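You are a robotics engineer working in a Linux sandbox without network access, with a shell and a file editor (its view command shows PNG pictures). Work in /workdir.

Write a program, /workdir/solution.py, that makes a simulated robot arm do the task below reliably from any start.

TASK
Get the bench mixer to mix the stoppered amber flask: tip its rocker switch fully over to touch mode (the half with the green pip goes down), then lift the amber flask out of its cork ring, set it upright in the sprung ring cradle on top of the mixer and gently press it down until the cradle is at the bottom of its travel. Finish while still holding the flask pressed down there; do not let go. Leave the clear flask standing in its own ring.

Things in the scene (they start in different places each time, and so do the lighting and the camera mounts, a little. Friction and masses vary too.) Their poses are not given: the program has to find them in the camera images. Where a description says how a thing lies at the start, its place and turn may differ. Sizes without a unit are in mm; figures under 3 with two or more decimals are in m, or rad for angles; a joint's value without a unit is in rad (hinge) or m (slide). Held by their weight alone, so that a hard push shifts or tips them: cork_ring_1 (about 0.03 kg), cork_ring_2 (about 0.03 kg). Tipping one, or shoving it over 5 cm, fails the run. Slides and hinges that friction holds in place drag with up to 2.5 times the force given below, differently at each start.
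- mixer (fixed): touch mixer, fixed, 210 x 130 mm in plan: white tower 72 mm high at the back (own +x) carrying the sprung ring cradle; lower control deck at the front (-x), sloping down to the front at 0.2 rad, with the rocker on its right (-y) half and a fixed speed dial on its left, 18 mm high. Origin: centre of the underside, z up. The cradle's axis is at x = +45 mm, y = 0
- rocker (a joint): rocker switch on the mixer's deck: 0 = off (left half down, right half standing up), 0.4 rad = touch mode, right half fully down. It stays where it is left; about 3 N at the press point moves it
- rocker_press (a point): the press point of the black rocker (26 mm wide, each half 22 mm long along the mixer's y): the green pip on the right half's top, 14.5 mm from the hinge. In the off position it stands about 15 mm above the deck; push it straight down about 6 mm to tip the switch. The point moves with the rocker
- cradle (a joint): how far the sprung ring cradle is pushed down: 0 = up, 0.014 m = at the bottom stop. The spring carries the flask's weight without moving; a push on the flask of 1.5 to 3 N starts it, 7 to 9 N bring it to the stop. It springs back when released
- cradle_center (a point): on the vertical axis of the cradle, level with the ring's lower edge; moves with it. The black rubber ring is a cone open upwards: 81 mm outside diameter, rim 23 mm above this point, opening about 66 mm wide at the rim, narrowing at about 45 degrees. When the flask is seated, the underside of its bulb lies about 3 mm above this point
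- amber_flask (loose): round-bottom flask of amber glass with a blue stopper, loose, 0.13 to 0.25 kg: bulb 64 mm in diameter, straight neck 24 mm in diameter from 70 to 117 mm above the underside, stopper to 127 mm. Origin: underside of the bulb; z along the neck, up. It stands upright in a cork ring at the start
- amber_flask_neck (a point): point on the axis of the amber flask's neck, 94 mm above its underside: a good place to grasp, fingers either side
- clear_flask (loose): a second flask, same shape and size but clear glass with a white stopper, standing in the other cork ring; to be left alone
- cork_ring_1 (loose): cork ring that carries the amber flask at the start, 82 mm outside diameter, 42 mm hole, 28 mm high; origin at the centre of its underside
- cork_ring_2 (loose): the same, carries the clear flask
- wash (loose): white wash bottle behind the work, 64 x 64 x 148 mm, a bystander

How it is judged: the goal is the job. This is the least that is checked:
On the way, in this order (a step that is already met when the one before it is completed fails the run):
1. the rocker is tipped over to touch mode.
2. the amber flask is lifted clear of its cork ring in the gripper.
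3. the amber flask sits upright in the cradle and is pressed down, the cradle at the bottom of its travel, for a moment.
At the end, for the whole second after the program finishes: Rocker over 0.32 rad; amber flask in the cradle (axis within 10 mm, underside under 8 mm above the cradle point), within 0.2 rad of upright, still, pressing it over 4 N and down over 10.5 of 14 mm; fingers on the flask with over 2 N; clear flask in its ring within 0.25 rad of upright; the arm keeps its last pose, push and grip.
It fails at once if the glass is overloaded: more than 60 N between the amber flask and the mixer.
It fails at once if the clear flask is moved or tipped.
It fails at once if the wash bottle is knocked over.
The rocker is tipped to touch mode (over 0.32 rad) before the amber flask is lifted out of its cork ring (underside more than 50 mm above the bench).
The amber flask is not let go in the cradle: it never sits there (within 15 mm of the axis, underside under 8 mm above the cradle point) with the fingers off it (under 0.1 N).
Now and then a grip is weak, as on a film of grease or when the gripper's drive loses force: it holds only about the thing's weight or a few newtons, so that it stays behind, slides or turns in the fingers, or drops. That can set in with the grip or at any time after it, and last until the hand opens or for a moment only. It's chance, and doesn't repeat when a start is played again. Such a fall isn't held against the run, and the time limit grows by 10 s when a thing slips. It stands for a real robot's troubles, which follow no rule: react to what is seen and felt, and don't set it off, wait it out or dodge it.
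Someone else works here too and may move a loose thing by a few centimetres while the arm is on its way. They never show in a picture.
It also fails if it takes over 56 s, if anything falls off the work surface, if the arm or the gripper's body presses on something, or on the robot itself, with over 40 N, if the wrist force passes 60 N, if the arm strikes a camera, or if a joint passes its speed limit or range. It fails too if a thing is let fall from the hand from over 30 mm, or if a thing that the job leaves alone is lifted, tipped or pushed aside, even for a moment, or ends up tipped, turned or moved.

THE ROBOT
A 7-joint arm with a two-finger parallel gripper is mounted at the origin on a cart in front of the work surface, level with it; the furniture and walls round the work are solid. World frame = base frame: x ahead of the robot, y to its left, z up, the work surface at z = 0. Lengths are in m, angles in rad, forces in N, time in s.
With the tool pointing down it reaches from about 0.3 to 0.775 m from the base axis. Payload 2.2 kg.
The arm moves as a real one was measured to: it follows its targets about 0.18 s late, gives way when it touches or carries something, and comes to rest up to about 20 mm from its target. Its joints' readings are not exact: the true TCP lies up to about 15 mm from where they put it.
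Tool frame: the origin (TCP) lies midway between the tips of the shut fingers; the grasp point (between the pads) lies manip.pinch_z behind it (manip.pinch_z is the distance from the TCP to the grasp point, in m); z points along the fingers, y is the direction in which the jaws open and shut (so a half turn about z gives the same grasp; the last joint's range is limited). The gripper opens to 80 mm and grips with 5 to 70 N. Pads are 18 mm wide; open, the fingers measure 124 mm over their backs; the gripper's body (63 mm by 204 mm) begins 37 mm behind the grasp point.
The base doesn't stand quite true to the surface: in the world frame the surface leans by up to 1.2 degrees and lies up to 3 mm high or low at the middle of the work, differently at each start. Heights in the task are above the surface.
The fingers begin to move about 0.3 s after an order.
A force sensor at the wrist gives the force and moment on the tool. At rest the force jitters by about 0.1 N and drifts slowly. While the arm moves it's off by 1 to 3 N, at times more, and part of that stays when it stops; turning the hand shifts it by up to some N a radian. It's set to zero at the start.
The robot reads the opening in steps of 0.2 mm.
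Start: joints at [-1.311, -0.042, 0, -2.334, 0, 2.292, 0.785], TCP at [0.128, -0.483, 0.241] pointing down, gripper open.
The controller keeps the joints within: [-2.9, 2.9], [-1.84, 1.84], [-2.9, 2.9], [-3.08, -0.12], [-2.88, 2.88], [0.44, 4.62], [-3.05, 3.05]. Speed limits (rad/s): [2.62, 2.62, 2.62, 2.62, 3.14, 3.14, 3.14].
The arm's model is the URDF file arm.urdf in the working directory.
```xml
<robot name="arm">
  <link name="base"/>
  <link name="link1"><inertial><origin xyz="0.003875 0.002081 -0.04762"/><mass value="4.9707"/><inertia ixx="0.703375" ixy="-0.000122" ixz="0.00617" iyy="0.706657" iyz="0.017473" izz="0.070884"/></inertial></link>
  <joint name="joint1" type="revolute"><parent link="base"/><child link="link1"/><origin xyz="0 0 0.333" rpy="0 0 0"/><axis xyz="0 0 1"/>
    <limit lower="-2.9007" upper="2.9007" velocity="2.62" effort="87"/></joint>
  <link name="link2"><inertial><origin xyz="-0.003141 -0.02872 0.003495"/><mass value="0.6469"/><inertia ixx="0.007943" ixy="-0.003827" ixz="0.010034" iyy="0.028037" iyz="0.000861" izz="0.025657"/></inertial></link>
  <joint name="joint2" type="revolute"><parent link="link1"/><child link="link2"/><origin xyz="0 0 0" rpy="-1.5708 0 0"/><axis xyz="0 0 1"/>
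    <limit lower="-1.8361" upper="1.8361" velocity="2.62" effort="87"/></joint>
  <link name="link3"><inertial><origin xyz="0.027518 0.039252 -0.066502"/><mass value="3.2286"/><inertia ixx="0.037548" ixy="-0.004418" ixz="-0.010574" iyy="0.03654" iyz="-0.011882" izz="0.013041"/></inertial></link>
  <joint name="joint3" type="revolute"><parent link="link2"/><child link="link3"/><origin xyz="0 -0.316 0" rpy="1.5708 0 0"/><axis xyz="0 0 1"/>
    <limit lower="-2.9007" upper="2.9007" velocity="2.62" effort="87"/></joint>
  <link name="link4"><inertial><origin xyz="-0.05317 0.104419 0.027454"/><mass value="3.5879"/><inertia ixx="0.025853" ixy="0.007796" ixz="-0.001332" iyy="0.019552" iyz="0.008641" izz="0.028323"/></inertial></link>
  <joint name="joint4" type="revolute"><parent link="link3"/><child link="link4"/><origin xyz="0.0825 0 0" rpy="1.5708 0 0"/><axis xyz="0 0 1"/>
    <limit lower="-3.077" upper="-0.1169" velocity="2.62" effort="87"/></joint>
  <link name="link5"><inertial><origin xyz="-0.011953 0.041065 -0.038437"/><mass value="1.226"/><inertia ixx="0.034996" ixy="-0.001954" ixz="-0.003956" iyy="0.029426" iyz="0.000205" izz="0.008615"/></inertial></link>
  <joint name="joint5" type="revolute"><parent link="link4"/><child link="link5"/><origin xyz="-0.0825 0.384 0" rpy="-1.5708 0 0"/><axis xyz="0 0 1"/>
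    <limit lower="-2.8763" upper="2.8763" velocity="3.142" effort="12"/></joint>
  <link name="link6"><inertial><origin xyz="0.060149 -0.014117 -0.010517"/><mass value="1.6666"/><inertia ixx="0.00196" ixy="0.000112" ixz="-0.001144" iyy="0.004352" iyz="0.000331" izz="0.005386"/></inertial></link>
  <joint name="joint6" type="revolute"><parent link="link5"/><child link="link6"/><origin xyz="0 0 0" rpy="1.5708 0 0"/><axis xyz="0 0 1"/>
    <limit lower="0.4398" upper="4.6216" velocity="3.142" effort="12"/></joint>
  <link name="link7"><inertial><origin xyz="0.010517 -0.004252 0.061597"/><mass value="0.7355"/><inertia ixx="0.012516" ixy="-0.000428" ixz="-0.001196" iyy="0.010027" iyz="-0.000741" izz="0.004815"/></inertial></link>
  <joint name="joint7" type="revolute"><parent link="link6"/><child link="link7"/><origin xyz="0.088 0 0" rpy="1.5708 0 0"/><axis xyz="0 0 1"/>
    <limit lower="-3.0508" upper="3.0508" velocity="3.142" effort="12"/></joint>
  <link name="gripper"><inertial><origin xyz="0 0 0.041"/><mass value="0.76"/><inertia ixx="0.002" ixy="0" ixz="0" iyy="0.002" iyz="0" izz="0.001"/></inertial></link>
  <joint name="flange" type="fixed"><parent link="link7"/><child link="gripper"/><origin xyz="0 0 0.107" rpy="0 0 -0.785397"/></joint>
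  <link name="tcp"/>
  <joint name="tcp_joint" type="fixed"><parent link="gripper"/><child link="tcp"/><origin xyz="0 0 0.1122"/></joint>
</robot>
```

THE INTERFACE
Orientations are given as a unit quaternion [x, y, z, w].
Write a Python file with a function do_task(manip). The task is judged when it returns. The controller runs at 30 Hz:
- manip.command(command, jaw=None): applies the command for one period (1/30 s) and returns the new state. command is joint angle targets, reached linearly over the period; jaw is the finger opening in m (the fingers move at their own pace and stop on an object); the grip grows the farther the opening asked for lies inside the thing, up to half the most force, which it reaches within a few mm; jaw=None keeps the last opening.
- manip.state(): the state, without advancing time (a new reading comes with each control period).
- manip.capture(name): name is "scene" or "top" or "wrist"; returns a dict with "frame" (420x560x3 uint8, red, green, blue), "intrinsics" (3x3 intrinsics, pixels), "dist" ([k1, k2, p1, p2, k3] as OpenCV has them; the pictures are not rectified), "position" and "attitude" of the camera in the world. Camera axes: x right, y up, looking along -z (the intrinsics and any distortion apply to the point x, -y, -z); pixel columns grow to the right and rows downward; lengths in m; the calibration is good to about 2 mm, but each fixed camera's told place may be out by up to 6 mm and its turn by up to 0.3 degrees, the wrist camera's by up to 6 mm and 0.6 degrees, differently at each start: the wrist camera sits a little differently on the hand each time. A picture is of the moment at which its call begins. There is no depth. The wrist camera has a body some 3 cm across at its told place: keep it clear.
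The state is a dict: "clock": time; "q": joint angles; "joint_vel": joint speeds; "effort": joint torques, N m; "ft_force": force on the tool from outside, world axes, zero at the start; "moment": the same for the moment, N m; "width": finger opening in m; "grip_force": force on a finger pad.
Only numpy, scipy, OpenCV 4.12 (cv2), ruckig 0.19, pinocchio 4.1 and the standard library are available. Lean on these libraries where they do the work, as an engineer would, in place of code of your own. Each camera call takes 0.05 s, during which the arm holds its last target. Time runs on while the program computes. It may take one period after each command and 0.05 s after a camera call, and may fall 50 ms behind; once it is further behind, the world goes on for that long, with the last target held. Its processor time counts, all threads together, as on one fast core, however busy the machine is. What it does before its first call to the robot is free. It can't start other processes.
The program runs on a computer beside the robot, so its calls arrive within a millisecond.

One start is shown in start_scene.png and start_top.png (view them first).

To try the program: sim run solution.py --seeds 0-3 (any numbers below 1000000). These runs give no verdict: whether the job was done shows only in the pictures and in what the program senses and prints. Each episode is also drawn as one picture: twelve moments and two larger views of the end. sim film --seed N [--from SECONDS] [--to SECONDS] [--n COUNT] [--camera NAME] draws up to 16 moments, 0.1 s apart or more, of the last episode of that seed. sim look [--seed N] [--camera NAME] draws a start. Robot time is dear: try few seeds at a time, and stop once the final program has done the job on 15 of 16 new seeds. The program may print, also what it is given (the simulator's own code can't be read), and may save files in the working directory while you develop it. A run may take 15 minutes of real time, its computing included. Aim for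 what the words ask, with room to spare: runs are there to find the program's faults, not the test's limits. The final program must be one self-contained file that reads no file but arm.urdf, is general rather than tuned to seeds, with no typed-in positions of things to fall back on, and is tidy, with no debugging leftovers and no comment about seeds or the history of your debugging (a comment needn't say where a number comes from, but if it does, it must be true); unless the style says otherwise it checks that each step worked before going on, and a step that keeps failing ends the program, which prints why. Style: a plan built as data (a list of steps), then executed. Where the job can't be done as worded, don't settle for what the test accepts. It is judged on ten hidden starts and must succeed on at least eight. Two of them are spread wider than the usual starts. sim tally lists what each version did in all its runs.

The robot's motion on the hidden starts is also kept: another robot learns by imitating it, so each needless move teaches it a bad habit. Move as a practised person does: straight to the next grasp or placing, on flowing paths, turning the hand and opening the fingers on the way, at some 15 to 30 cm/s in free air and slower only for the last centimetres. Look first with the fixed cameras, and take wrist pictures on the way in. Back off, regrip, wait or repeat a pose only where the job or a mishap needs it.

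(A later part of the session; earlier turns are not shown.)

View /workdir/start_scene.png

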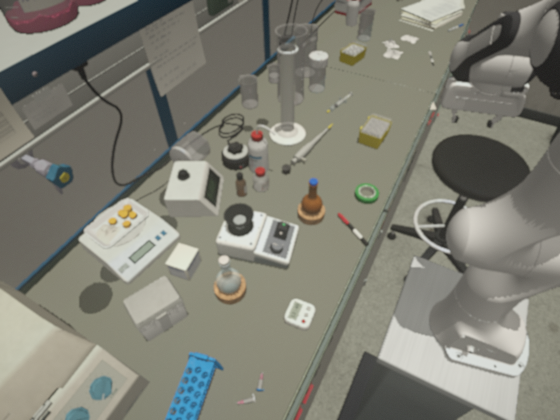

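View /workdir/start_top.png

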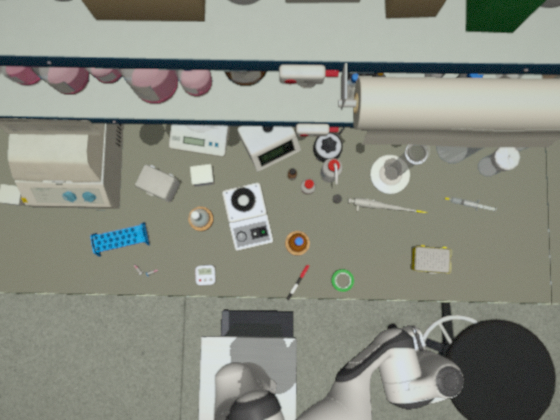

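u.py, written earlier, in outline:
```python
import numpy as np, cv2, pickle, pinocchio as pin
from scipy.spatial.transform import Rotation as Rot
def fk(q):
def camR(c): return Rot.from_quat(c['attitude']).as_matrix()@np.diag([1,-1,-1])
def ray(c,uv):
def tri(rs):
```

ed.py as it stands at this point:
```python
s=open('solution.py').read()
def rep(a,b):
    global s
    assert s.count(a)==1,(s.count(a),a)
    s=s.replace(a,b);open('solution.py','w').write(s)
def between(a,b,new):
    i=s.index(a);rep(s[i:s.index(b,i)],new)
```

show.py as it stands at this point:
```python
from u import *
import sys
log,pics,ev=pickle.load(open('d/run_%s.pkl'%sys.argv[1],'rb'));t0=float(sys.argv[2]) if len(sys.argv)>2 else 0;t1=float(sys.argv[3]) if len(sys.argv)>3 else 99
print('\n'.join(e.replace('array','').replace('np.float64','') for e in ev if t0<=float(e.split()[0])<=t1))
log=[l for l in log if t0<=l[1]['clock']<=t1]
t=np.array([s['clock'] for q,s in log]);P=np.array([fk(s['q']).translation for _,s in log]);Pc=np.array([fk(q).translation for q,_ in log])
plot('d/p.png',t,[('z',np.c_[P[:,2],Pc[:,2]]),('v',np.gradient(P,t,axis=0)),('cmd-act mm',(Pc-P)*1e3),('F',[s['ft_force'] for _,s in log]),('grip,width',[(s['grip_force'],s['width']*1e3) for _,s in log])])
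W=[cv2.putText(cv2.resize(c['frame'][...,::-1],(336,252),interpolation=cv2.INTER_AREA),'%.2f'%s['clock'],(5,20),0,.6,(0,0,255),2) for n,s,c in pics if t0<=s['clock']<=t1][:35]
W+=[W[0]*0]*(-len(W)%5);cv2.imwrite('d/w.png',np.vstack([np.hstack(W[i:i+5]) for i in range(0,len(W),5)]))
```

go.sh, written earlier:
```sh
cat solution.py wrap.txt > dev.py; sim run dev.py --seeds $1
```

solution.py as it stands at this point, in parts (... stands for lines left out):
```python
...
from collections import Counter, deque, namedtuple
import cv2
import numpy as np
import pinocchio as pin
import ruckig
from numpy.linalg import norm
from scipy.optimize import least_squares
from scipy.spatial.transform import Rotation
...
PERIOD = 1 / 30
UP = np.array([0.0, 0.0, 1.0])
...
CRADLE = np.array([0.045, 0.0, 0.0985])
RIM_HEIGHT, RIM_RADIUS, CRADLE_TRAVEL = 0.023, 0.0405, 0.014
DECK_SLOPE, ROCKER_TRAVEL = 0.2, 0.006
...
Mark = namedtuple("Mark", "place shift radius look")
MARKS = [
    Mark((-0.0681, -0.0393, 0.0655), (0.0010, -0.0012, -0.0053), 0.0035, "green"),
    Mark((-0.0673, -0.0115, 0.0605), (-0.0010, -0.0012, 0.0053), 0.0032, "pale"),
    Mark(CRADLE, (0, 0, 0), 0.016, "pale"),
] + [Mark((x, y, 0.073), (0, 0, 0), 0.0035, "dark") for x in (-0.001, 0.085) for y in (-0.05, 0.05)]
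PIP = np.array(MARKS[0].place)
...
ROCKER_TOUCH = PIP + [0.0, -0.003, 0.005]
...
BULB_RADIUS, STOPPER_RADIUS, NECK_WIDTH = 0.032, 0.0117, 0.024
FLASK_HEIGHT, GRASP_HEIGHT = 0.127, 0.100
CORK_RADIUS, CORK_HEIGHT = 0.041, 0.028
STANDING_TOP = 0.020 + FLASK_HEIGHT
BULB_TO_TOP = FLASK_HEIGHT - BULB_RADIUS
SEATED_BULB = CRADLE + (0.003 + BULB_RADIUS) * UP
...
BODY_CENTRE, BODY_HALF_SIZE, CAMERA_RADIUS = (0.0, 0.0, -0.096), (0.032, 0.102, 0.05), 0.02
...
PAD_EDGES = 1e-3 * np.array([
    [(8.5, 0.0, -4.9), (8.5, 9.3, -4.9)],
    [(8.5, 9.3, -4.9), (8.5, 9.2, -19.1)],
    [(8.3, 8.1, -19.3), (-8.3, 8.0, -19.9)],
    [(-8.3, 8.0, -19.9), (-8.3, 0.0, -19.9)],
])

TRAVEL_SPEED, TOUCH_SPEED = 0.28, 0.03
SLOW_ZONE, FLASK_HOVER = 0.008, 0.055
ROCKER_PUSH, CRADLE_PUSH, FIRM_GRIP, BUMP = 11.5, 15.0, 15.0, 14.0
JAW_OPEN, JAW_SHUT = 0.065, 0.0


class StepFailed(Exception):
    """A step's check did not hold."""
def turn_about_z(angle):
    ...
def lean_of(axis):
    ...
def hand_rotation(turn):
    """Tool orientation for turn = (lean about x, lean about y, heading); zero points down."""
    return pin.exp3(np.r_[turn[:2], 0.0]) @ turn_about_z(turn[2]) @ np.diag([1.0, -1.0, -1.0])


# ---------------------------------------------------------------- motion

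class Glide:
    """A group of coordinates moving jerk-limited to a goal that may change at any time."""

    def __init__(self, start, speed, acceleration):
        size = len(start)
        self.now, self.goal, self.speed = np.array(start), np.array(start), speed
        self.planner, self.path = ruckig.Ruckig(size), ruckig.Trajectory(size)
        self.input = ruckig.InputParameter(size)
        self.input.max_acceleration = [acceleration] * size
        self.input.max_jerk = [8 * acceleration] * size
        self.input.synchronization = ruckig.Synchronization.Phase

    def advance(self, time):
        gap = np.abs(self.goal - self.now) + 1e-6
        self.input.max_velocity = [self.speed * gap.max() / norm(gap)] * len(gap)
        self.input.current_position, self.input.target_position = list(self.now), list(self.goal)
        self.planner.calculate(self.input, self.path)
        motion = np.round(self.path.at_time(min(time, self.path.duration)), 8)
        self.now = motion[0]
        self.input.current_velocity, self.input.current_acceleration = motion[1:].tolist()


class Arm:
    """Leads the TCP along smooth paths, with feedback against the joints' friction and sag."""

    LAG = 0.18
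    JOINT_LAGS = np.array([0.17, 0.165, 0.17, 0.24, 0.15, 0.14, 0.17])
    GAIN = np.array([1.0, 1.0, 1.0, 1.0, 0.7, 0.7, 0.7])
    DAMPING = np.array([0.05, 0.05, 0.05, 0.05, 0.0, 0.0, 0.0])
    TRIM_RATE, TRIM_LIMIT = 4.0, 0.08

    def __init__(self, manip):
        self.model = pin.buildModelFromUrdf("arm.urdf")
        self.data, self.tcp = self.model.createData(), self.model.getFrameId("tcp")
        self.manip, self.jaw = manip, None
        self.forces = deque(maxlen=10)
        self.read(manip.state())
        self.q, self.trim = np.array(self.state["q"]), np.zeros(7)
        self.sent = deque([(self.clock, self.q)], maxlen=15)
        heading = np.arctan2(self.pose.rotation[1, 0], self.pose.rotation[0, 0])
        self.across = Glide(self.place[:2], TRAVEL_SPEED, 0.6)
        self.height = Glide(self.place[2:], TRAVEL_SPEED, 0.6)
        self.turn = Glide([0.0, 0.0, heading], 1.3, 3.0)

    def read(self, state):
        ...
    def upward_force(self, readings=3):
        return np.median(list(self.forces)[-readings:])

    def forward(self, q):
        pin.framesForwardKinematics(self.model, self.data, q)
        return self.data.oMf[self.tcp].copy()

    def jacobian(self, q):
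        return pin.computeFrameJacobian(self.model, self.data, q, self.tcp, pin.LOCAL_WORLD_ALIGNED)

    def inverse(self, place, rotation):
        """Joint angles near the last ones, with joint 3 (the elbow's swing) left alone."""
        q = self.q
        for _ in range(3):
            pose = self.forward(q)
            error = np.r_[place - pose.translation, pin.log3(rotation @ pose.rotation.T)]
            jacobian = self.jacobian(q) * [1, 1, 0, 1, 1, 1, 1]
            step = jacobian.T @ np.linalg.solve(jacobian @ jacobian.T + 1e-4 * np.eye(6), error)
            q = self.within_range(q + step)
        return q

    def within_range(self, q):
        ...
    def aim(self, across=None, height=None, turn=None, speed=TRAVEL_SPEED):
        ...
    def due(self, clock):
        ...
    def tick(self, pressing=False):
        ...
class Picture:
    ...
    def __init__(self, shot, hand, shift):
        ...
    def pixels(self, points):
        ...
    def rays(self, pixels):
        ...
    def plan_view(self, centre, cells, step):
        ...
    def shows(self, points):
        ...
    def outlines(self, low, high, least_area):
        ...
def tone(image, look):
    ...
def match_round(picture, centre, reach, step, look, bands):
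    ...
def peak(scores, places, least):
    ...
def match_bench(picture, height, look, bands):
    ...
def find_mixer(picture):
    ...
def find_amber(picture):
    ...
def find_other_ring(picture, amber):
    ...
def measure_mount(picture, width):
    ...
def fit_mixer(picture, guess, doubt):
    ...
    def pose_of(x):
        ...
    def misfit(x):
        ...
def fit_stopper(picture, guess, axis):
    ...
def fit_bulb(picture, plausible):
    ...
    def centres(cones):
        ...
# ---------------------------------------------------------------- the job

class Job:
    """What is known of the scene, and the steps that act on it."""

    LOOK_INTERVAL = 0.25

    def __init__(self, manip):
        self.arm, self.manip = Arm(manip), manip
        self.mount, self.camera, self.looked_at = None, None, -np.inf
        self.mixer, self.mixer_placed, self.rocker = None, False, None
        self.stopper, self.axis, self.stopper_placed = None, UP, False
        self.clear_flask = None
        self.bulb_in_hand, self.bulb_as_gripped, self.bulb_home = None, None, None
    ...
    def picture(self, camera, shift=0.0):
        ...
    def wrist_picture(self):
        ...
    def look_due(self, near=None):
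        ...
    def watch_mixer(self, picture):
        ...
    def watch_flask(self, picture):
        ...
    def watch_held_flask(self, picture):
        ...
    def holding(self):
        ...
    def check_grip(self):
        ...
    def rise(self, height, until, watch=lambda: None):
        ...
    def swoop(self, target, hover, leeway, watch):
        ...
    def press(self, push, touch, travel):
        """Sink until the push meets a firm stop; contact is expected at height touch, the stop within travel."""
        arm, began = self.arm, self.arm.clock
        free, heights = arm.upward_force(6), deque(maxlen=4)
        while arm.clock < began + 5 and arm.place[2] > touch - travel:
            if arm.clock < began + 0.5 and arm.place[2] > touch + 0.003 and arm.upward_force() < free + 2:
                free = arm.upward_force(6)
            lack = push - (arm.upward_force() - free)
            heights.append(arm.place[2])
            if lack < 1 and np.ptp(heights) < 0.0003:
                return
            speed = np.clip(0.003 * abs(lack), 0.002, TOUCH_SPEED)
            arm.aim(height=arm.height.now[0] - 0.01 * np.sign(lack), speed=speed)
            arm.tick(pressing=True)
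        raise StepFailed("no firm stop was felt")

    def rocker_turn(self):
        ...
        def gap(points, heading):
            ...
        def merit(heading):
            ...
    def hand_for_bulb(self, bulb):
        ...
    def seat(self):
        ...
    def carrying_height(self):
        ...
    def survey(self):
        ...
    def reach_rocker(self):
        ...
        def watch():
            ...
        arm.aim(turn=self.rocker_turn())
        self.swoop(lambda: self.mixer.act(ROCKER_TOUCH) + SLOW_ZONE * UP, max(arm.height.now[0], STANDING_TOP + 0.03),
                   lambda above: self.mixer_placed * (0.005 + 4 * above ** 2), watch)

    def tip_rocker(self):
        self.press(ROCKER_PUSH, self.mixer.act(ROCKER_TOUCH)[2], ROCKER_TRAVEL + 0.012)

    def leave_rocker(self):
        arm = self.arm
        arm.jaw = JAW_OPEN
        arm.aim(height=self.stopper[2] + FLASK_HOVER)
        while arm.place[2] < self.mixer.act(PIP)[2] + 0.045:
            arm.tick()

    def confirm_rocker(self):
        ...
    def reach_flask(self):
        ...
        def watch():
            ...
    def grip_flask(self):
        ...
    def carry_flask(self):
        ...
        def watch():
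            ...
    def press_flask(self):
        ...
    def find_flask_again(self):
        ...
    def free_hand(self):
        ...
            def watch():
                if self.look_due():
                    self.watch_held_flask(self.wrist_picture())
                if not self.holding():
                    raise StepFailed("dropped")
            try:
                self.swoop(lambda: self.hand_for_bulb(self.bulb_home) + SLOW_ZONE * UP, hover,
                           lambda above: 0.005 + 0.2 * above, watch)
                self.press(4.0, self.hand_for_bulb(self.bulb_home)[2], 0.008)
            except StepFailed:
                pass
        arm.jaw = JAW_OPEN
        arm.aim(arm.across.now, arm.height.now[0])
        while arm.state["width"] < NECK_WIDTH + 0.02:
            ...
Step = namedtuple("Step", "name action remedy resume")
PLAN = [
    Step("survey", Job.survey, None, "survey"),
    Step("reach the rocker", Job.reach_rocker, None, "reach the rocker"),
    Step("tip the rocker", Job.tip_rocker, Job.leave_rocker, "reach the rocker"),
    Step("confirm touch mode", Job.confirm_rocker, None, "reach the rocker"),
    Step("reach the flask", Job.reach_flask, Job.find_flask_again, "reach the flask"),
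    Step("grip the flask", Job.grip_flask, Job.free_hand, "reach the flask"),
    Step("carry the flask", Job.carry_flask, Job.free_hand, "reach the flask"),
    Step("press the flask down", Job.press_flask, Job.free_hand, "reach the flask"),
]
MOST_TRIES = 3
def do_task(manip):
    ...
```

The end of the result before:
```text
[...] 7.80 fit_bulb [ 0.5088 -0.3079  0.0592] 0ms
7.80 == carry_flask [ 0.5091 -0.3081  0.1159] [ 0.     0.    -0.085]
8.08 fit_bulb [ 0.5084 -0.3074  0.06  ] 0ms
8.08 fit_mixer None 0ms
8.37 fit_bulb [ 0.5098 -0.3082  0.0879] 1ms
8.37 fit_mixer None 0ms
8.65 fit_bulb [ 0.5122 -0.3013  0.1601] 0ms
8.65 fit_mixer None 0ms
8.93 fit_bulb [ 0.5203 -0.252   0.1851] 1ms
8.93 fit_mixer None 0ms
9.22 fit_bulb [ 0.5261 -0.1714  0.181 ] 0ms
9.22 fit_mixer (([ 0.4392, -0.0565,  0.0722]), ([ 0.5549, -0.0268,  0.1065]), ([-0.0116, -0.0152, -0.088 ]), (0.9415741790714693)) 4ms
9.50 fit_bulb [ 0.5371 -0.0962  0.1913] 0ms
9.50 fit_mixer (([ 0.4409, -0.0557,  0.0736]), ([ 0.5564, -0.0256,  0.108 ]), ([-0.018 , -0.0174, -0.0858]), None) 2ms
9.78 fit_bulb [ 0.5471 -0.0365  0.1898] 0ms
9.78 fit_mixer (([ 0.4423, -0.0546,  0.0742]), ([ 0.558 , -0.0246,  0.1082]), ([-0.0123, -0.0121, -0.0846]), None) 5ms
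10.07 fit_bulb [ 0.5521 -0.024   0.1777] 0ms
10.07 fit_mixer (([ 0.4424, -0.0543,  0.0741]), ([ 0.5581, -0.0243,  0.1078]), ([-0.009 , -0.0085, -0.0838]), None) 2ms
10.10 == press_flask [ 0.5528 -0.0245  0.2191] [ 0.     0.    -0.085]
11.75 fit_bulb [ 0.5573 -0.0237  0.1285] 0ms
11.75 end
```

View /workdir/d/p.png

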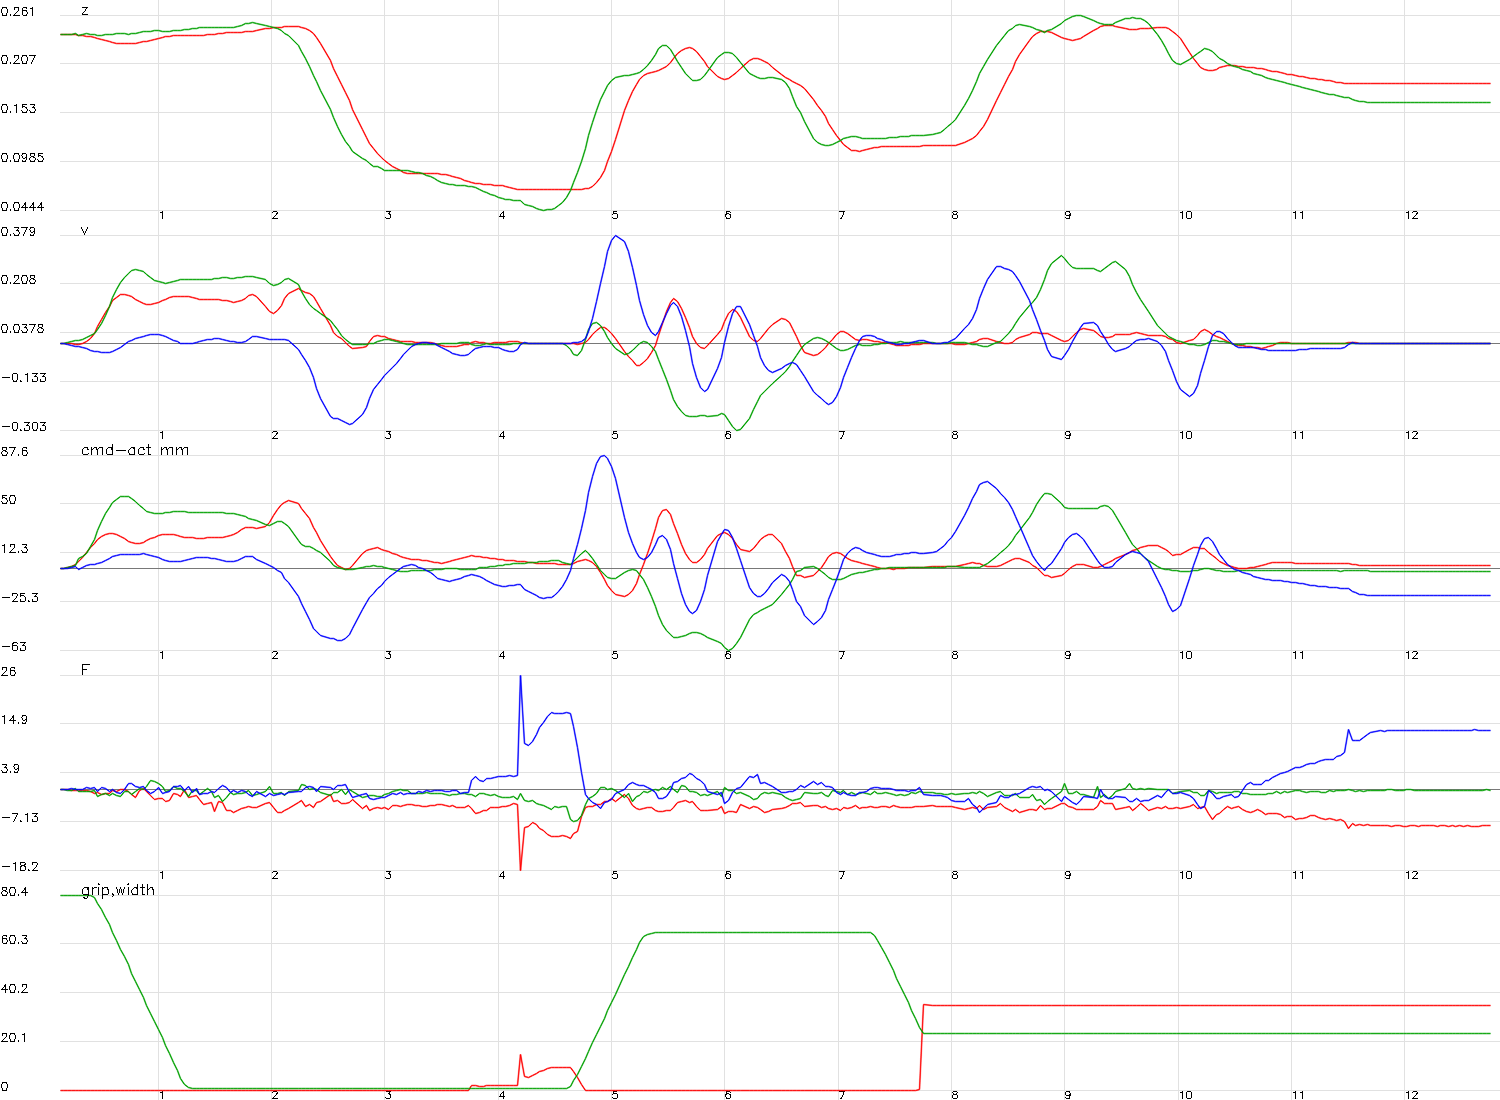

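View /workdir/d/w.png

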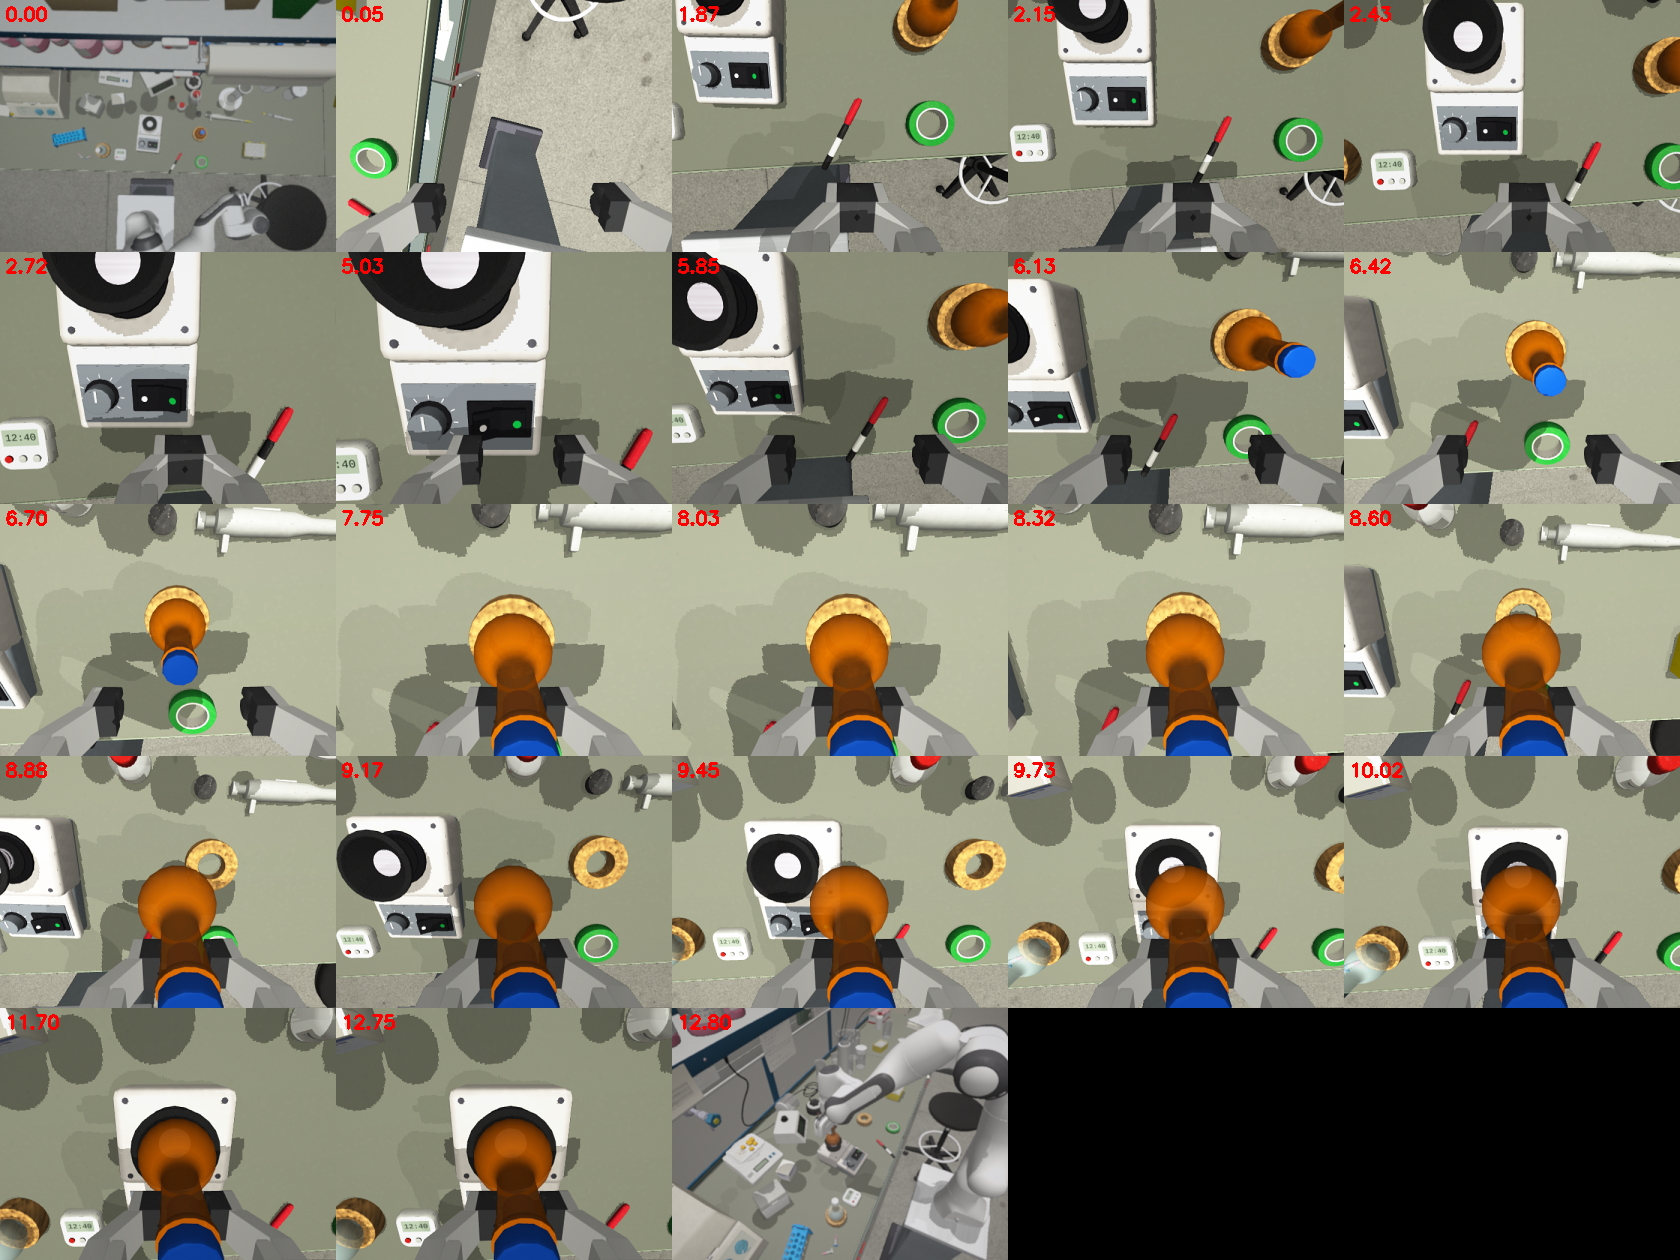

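```bash
cd /workdir; cat > idf.py <<'E'
from u import *
import glob
G=M.getFrameId('gripper')
for f in glob.glob('d/run*')+['d/survey.pkl']:
    log=pickle.load(open(f,'rb'))[0];T=[];C=[]
    for q,s in log:
        if T and s['clock']-T[-1]>.04: T.append(s['clock']-1/30);C.append(C[-1])
        T.append(s['clock']);C.append(q)
    C=np.array(C);best=[]
    for dl in np.arange(0,.08,.005):
        A=[];b=[]
        for _,s in log:
            q=s['q'];J=pin.computeFrameJacobian(M,D,q,G,pin.LOCAL_WORLD_ALIGNED).copy();e=np.array([np.interp(s['clock']-dl,T,c) for c in C.T])-q;v=s['joint_vel']
            A.append(np.c_[np.diag(e),-np.diag(v),np.eye(7),J[:3].T@J[:3]@e,J[3:].T@J[3:]@e,-J[:3].T@J[:3]@v,-J[3:].T@J[3:]@v]);b.append(s['effort']-pin.computeGeneralizedGravity(M,D,q))
        A=np.vstack(A);b=np.hstack(b);x=np.linalg.lstsq(A,b,rcond=None)[0];best.append(((A@x-b).std(),dl,x))
    r,dl,x=min(best,key=lambda a:a[0]);print(f,r,dl,x[:7],x[7:14],x[14:21],x[21:],sep='\n ')
    qs=np.array([s['q'] for _,s in log]);v=np.array([s['joint_vel'] for _,s in log]);t=np.array([s['clock'] for _,s in log]);a=np.gradient(v,t,axis=0)
    r=np.array([s['effort']-pin.rnea(M,D,qs[i],v[i],a[i]) for i,(_,s) in enumerate(log)])
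    print(np.array([np.linalg.lstsq(np.c_[np.sign(v[:,j]),v[:,j],a[:,j],t*0+1][abs(v[:,j])>.02],r[abs(v[:,j])>.02,j],rcond=None)[0] for j in range(7)]).T)
E
python3 idf.py
```

```text
d/run_69074.pkl
 0.09073068985070147
 0.065
 [43.5783 28.5535 46.6489 24.7357 35.6463 24.357  10.0161]
 [4.8462 5.6233 2.3522 5.1729 3.0242 2.0609 1.0802]
 [ 0.0631  0.3263  0.0614 -0.0648  0.0098 -0.0719 -0.0264]
 [413.821   14.049   37.4618   1.6633]
[[ 0.6318  1.5267  1.2317  0.9779  0.8458  0.4755  0.5197]
 [ 0.3443 -0.0346 -8.454   0.2875  0.0513  0.0991  0.0253]
 [ 0.2245  0.1737  0.275   0.1942  0.0752  0.0639  0.0436]
 [ 0.1016 -0.9025  0.4646  1.3673  0.0211  0.0578 -0.0151]]
d/run_38347.pkl
 0.09193394037357283
 0.065
 [37.0576 28.5693 54.2901 26.8917 34.55   24.5908  9.1192]
 [4.2096 5.747  5.3908 5.6973 2.7334 2.117  1.0028]
 [ 0.0119  0.4011  0.0334 -0.0495 -0.0086 -0.0855 -0.0474]
 [406.3686  17.6618  35.455    2.1707]
[[ 0.8689  1.9174 -0.9049  1.0485  0.8523  0.5288  0.499 ]
 [ 0.1643 -0.942   2.8147 -0.1589  0.0147  0.0463  0.0569]
 [ 0.2348  0.1497 -0.255   0.2029  0.1108  0.0556  0.042 ]
 [-0.0606 -0.8879  1.4385  1.5246 -0.0079  0.0506 -0.009 ]]
d/run_19128.pkl
 0.08311112599798891
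 0.065
 [40.0445 27.5278 50.5188 26.1159 34.5208 24.7479  9.738 ]
 [4.2719 5.6396 3.2453 5.8139 2.8137 2.0891 1.0237]
 [-0.4461  0.297  -0.3823 -0.1486  0.0137 -0.0887 -0.0435]
 [412.1197  15.3475  36.4133   1.9004]
[[ 0.9217  1.63    0.0732  0.9351  0.8504  0.4798  0.518 ]
 [ 0.3149 -0.3452 21.0872  0.0724 -0.0255  0.0861  0.0261]
 [ 0.1888  0.1397 -1.7619  0.1711  0.0949  0.0717  0.0441]
 [-0.4898 -0.9021 -0.5253  1.3581  0.0506  0.0105 -0.0073]]
d/survey.pkl
 0.0512882268271136
 0.065
 [  30.5785   29.9225   79.8417   25.422  2144.4292   24.2635    9.1629]
 [ 3.4558  6.0447  0.8473  5.501  -3.1037  1.9784  0.8946]
 [ 0.1781  0.4615  0.2589 -0.0734  0.0003 -0.0907 -0.0518]
 [421.7724  16.1073  37.3696   2.1044]
[[ 0.7767  1.1157  0.0319  1.0068  0.      0.5721  0.5158]
 [ 0.4862  0.3248 23.5548  0.2142  0.     -0.0057  0.0464]
 [ 0.2183  0.1872 -1.1632  0.1286  0.      0.0766  0.0417]
 [-0.0084 -0.8421 -0.0062  1.3514  0.      0.0064 -0.0016]]
```

```bash
cd /workdir; python3 - <<'E'
from ed import *
between('    """Leads the TCP along','    def __init__(self, manip):\n        self.model','''    """Leads the TCP along smooth paths.

    The arm acts like a damped spring towards its targets, so each target is set ahead of the path by
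    the stretch that inertia, damping and friction call for. A slow trim takes out what is left.
    """

    DELAY = 0.065
    JOINT_STIFFNESS, HAND_STIFFNESS = np.diag([40, 30, 50, 25, 35, 25, 10]), np.diag([400] * 3 + [15] * 3)
    JOINT_DAMPING, HAND_DAMPING = np.diag([4, 6, 5, 5, 3, 2, 1]), np.diag([37] * 3 + [2] * 3)
    MOTOR_INERTIA = np.array([0.2, 0.2, 0.2, 0.2, 0.07, 0.07, 0.05])
    FRICTION = np.array([0.7, 1.1, 0.7, 0.8, 0.7, 0.45, 0.45])
    GAIN, TRIM_RATE, TRIM_LIMIT = 0.3, 2.5, 0.08

''')
rep('''        self.data, self.tcp = self.model.createData(), self.model.getFrameId("tcp")
''','''        self.model.armature = self.MOTOR_INERTIA
        self.data = self.model.createData()
''')
rep('self.data.oMf[self.tcp]','self.data.oMf[self.model.getFrameId("tcp")]')
rep('''    def jacobian(self, q):
        return pin.computeFrameJacobian(self.model, self.data, q, self.tcp, pin.LOCAL_WORLD_ALIGNED)
''','''    def jacobian(self, q, link="tcp"):
        return pin.computeFrameJacobian(self.model, self.data, q, self.model.getFrameId(link), pin.LOCAL_WORLD_ALIGNED)

    def joint_motion(self, q, motion):
        """The joints' share in a motion of the TCP, with joint 3 (the elbow's swing) left alone."""
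        jacobian = self.jacobian(q) * [1, 1, 0, 1, 1, 1, 1]
        return jacobian.T @ np.linalg.solve(jacobian @ jacobian.T + 1e-4 * np.eye(6), motion)
''')
between('        """Joint angles near','        q = self.q\n','')
between('            jacobian = self.jacobian(q) * [1, 1, 0, 1, 1, 1, 1]\n            step','        return q\n','            q = self.within_range(q + self.joint_motion(q, error))\n')
between('    def due(','# ------','''    def due(self):
        """Where the joints should be now, given the delay of the commands."""
        times, angles = zip(*self.sent)
        return np.array([np.interp(self.clock - self.DELAY, times, joint) for joint in np.transpose(angles)])

    def stretch(self):
        """How far ahead of the path the joint targets have to be."""
        rate = self.joint_motion(self.q, np.hstack([glide.input.current_velocity for glide in self.glides]))
        change = self.joint_motion(self.q, np.hstack([glide.input.current_acceleration for glide in self.glides]))
        flange = self.jacobian(self.q, "gripper")
        damping = self.JOINT_DAMPING + flange.T @ self.HAND_DAMPING @ flange
        torque = pin.crba(self.model, self.data, self.q) @ change + damping @ rate + self.FRICTION * np.tanh(rate / 0.04)
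        return np.linalg.solve(self.JOINT_STIFFNESS + flange.T @ self.HAND_STIFFNESS @ flange, torque)

    def tick(self, pressing=False):
        """Move on for one period. While pressing, the arm is left springy in height."""
        if self.clock - self.sent[-1][0] > 2 * PERIOD:
            self.sent.append((self.clock, self.q))
        elapsed = self.clock + PERIOD - self.sent[-1][0]
        for glide in self.glides:
            glide.advance(elapsed)
        self.q = self.inverse(np.r_[self.across.now, self.height.now], hand_rotation(self.turn.now))
        self.sent.append((self.clock + PERIOD, self.q))
        error = drift = self.due() - self.state["q"]
        if pressing:
            drift = self.joint_motion(self.q, self.jacobian(self.q) @ error * [1, 1, 0, 1, 1, 1])
        self.trim = np.clip(self.trim + self.TRIM_RATE * elapsed * drift, -self.TRIM_LIMIT, self.TRIM_LIMIT)
        target = self.q + self.stretch() + self.trim + self.GAIN * error
        self.read(self.manip.command(self.within_range(target), self.jaw))


''')
rep('''1.3, 3.0)
''','''1.3, 2.0)
        self.glides = (self.across, self.height, self.turn)
''')
rep('[8 * acceleration]','[6 * acceleration]')
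E
cat > tune.py <<'E'
from u import *
import solution as S
class Fake:
    def __init__(s,q,f=1):
        s.q=q.copy();s.v=np.zeros(7);s.c=q.copy();s.buf=[q.copy()]*39;s.f=f*np.array([.85,1.4,.9,1.,.85,.52,.52]);s.t=0
    def state(s): return dict(clock=s.t,q=s.q,joint_vel=s.v,ft_force=np.zeros(3))
    def command(s,c,jaw=None,n=20):
        for i in range(n):
            s.buf.append(s.c+(c-s.c)*(i+1)/n);e=s.buf.pop(0)-s.q
            J=pin.computeFrameJacobian(M,D,s.q,M.getFrameId('gripper'),pin.LOCAL_WORLD_ALIGNED)
            K=(np.diag([40,30,50,25,35,25,10])+J.T@np.diag([410]*3+[15]*3)@J);B=(np.diag([4.3,6,5,5.5,3,2.1,1.05])+J.T@np.diag([37]*3+[2]*3)@J)
            H=pin.crba(M,D,s.q)+np.diag([.2]*4+[.07]*3);A=H*600+B;b=H@s.v*600+K@e+[0,1.25,0,-1.4,0,-.1,0];v=s.v.copy()
            for _ in range(4):
                for j in range(7):
                    r=b[j]-A[j]@v+A[j,j]*v[j];v[j]=np.sign(r)*max(0,abs(r)-s.f[j])/A[j,j]
            s.v=v;s.q=s.q+v/600;s.t+=1/600
        s.c=c.copy();return s.state()
pan=[]
for kp,ki,cap in((0,2,0),(0,2,1),(.3,2.5,1),(.5,3,1),(.3,2.5,2)):
    S.Arm.GAIN=kp;S.Arm.TRIM_RATE=ki;m=Fake(np.array([-1.311,-0.042,0,-2.334,0,2.292,.785]));a=S.Arm(m);E=[];T=[];last=0
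    ev=[(0,([.44,-.05],None,[0,-.2,0])),(1.8,(None,.085,None)),(3.8,(None,.21,None)),(4.3,([.51,-.3],None,[0,0,0])),(5.4,(None,.115,None)),(7,(None,.24,None)),(7.5,([.56,0],None,None)),(8.8,(None,.2,None))]
    while m.t<10.5:
        if ev and m.t>=ev[0][0]: a.aim(*ev.pop(0)[1])
        if cap and m.t-last>.25:
            last=m.t
            a.read(m.command(m.c,n=30))
        if cap==2 and m.t+1/30-last>.25:
            st=a.stretch;a.stretch=lambda:st()+.035*a.joint_motion(a.q,np.hstack([g.input.current_velocity for g in a.glides]));a.tick();a.stretch=st
        else: a.tick()
        E.append(1e3*(a.place-fk(a.due()).translation));T.append(m.t)
    t=np.arange(0,10.4,.03);pan.append((str((kp,ki,cap)),np.array([np.interp(t,T,e) for e in np.array(E).T]).T))
plot('d/p.png',t,pan)
E
python3 tune.py
```

View /workdir/d/p.png

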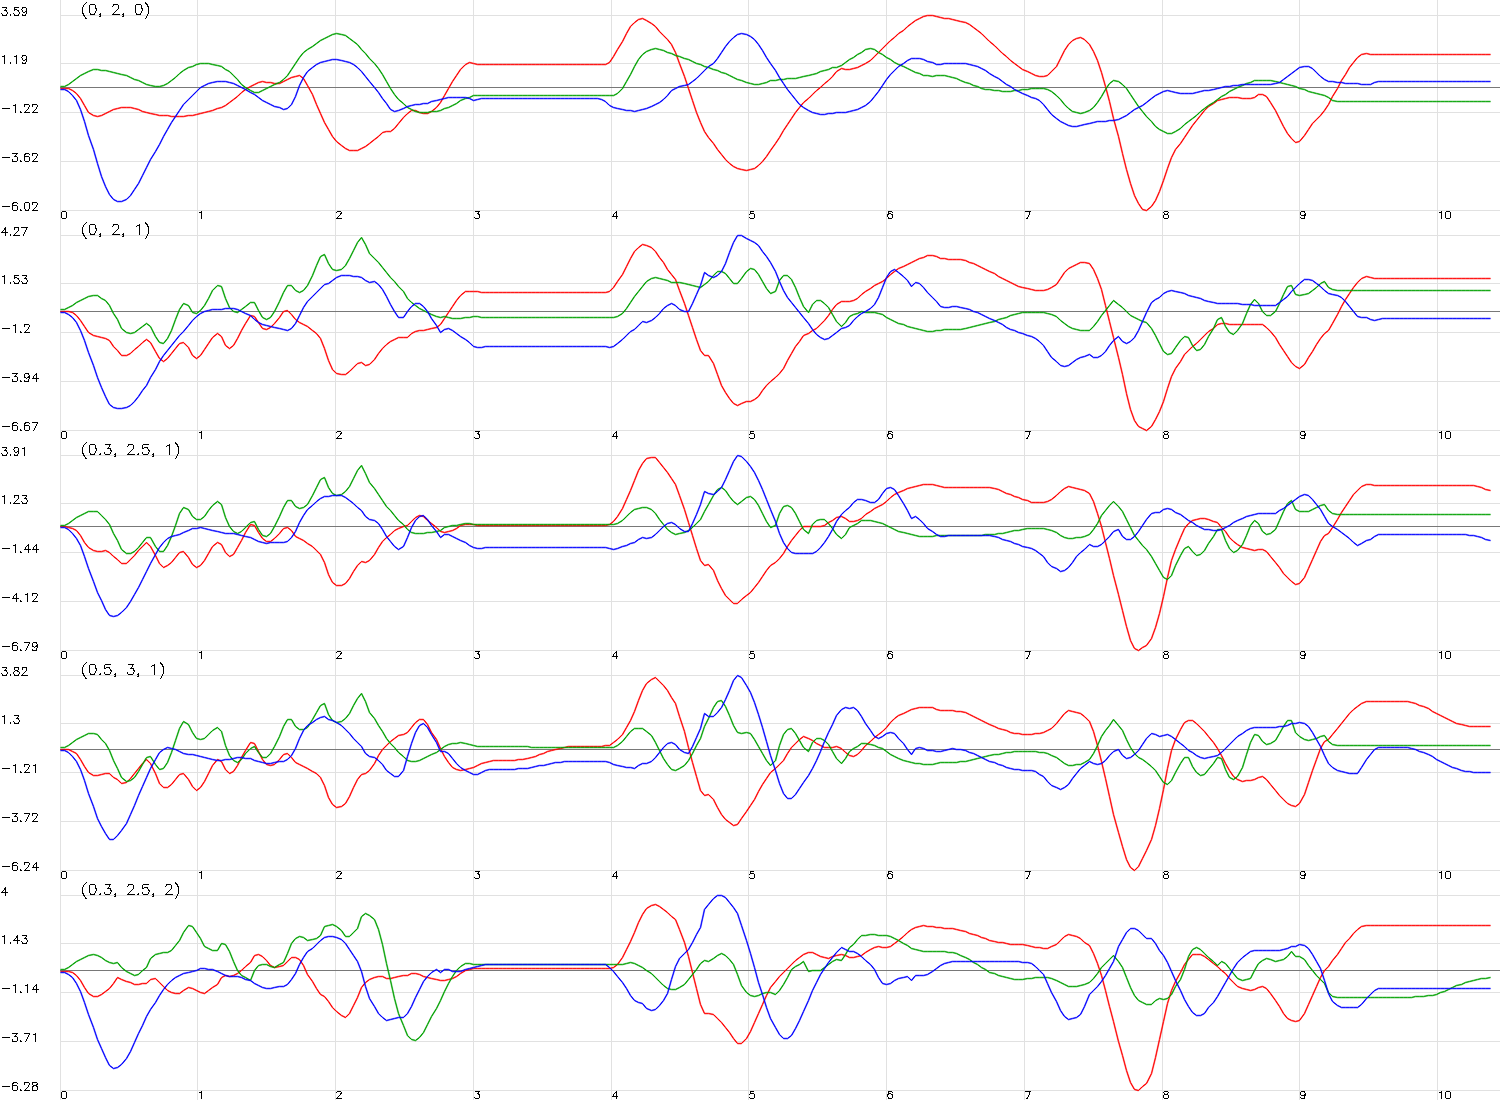

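```bash
cd /workdir; python3 - <<'E'
from ed import *
rep('''        arm.jaw = JAW_OPEN
        arm.aim(height=self.stopper[2] + FLASK_HOVER)
        while arm.place[2] < self.mixer.act(PIP)[2] + 0.045:
''','''        self.rise(self.stopper[2] + FLASK_HOVER, pip[2] - ROCKER_TRAVEL)
        arm.jaw = JAW_OPEN
        while arm.place[2] < pip[2] + 0.05:
''')
rep('''    def leave_rocker(self):
        arm = self.arm
''','''    def leave_rocker(self):
        arm, pip = self.arm, self.mixer.act(PIP)
''')
rep('np.clip(0.003 * abs(lack), 0.002, TOUCH_SPEED)','np.clip(0.004 * abs(lack), 0.002, TOUCH_SPEED)')
rep('0.28, 0.03','0.28, 0.02');rep('= 0.008, 0.055','= 0.006, 0.055')
E
sh go.sh 7-10; python3 show.py $(ls -t d/run* | head -1 | tr -dc 0-9)
```

View /workdir/d/p.png

```text
seed 7: ran (15.85 s, 0.05 s of it while the program computed)
  peaks (forces smoothed over 0.04 s; joint_speed as a share of its limit): {'wrist_N': 13.92, 'joint_speed': 0.29}
  printed:
    cradle 14.3 mm down, flask 0.7 mm off its axis, leaning 0.01 rad, gripped with 35 N
    Done: holding the amber flask pressed down.
    log 99876 reach_rocker@0.1 tip_rocker@3.2 confirm_rocker@4.9 reach_flask@5.6 grip_flask@7.4 carry_flask@8.2 press_flask@10.5
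seed 8: ran (15.32 s, 0.11 s of it while the program computed)
  peaks (forces smoothed over 0.04 s; joint_speed as a share of its limit): {'wrist_N': 13.78, 'joint_speed': 0.32}
  printed:
    cradle 13.2 mm down, flask 1.2 mm off its axis, leaning 0.02 rad, gripped with 35 N
    Done: holding the amber flask pressed down.
    log 21670 reach_rocker@0.1 tip_rocker@3.4 confirm_rocker@4.8 reach_flask@5.5 grip_flask@7.1 carry_flask@7.9 press_flask@10.0
seed 9: ran (17.48 s, 0.1 s of it while the program computed)
  peaks (forces smoothed over 0.04 s; joint_speed as a share of its limit): {'wrist_N': 13.69, 'joint_speed': 0.28}
  printed:
    cradle 15.9 mm down, flask 1.1 mm off its axis, leaning 0.01 rad, gripped with 35 N
    Done: holding the amber flask pressed down.
    log 21817 reach_rocker@0.1 tip_rocker@3.4 confirm_rocker@5.8 reach_flask@6.7 grip_flask@8.7 carry_flask@9.5 press_flask@11.8
seed 10: ran (16.0 s, 0.05 s of it while the program computed)
  peaks (forces smoothed over 0.04 s; joint_speed as a share of its limit): {'wrist_N': 13.31, 'joint_speed': 0.34}
  printed:
    cradle 13.0 mm down, flask 0.6 mm off its axis, leaning 0.04 rad, gripped with 35 N
    Done: holding the amber flask pressed down.
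    log 75526 reach_rocker@0.1 tip_rocker@3.1 confirm_rocker@4.8 reach_flask@5.6 grip_flask@7.6 carry_flask@8.4 press_flask@10.9
seed 7 drawn, picture: /workdir/pics/film_14_7.png
seed 8 drawn, picture: /workdir/pics/film_14_8.png
seed 9 drawn, picture: /workdir/pics/film_14_9.png
seed 10 drawn, picture: /workdir/pics/film_14_10.png
4 run
0.05 find_mixer (([ 0.5199, -0.0573,  0.0655]), ([0.6227, 0.004 , 0.0985]), ([0.   , 0.   , 0.203])) 21ms
0.05 find_amber [0.434  0.2019 0.147 ] 19ms
0.10 find_other_ring [ 0.5139 -0.1623  0.028 ] 9ms
0.20 measure_mount [-0.0004 -0.0021  0.0015] 57ms
0.20 == reach_rocker [ 0.128  -0.4814  0.2396] [ 0.0403 -0.1959  1.203 ]
2.02 fit_mixer None 0ms
2.30 fit_mixer (([ 0.5223, -0.067 ,  0.0718]), ([ 0.6249, -0.0053,  0.105 ]), ([-0.0001, -0.0015,  0.2065]), None) 7ms
2.58 fit_mixer (([ 0.5231, -0.0667,  0.0709]), ([ 0.6257, -0.0048,  0.1037]), ([-0.0091, -0.0024,  0.2059]), (-0.10125167390828357)) 7ms
2.87 fit_mixer (([ 0.522 , -0.0658,  0.0705]), ([ 0.6248, -0.0042,  0.1032]), ([-0.0137, -0.0042,  0.202 ]), (-0.03323987788747037)) 5ms
3.15 fit_mixer (([ 0.5208, -0.0642,  0.0705]), ([ 0.6239, -0.0033,  0.1036]), ([-0.0098, -0.0052,  0.1958]), None) 5ms
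3.35 == tip_rocker [ 0.5204 -0.0688  0.0836] [ 0.0403 -0.1959  1.203 ]
5.78 == confirm_rocker [ 0.5228 -0.0681  0.0635] [ 0.0403 -0.1959  1.203 ]
6.53 fit_mixer (([ 0.5211, -0.0645,  0.0725]), ([ 0.6242, -0.0037,  0.1057]), ([-0.0074, -0.0054,  0.1961]), None) 4ms
6.68 fit_mixer (([ 0.5214, -0.0652,  0.0723]), ([ 0.6241, -0.0036,  0.1054]), ([-0.0143, -0.0069,  0.2014]), (0.948949742064949)) 6ms
6.68 == reach_flask [ 0.5213 -0.0675  0.1772] [0.    0.    1.203]
7.50 fit_stopper None 0ms
7.78 fit_stopper [0.433  0.1992 0.1439] 0ms
7.78 fit_bulb [0.4351 0.1985 0.0428] 0ms
8.07 fit_stopper [0.4351 0.1982 0.1461] 0ms
8.07 fit_bulb [0.4367 0.1975 0.0504] 1ms
8.35 fit_stopper [0.4348 0.1978 0.1466] 0ms
8.35 fit_bulb [0.4364 0.198  0.0518] 2ms
8.65 == grip_flask [0.4358 0.2003 0.1149] [0.    0.    1.203]
9.47 fit_bulb [0.4355 0.1989 0.0546] 1ms
9.47 == carry_flask [0.4356 0.1988 0.1095] [0.    0.    1.203]
9.75 fit_bulb [0.435  0.1985 0.0595] 1ms
9.75 fit_mixer None 0ms
10.03 fit_bulb [0.432  0.1967 0.1042] 0ms
10.03 fit_mixer None 0ms
10.32 fit_bulb [0.4431 0.1819 0.1645] 1ms
10.32 fit_mixer None 2ms
10.60 fit_bulb [0.4931 0.1327 0.1839] 0ms
10.60 fit_mixer (([ 0.5261, -0.0632,  0.0751]), ([ 0.6288, -0.0024,  0.1096]), ([-0.0029, -0.0148,  0.1974]), None) 7ms
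10.88 fit_bulb [0.5482 0.0768 0.1825] 2ms
10.88 fit_mixer None 3ms
11.17 fit_bulb [0.6032 0.0211 0.1827] 0ms
11.17 fit_mixer (([ 0.525 , -0.0676,  0.0696]), ([ 0.628 , -0.0072,  0.1041]), ([-0.001 , -0.0134,  0.1943]), (1.1039419539273807)) 8ms
11.45 fit_bulb [ 0.6277 -0.0065  0.1809] 1ms
11.45 fit_mixer (([ 0.5239, -0.0684,  0.0696]), ([ 0.6268, -0.0078,  0.1038]), ([-0.0041, -0.0131,  0.1952]), (0.9351870442834154)) 7ms
11.73 fit_bulb [ 0.6289 -0.0083  0.1577] 2ms
11.73 fit_mixer (([ 0.5236, -0.0679,  0.0691]), ([ 0.6264, -0.0072,  0.1033]), ([-0.0072, -0.0145,  0.1955]), (0.9541847176945931)) 10ms
11.77 == press_flask [ 0.6294 -0.0077  0.2057] [0.    0.    1.203]
15.08 fit_bulb [ 0.625  -0.007   0.1224] 0ms
15.08 end
```

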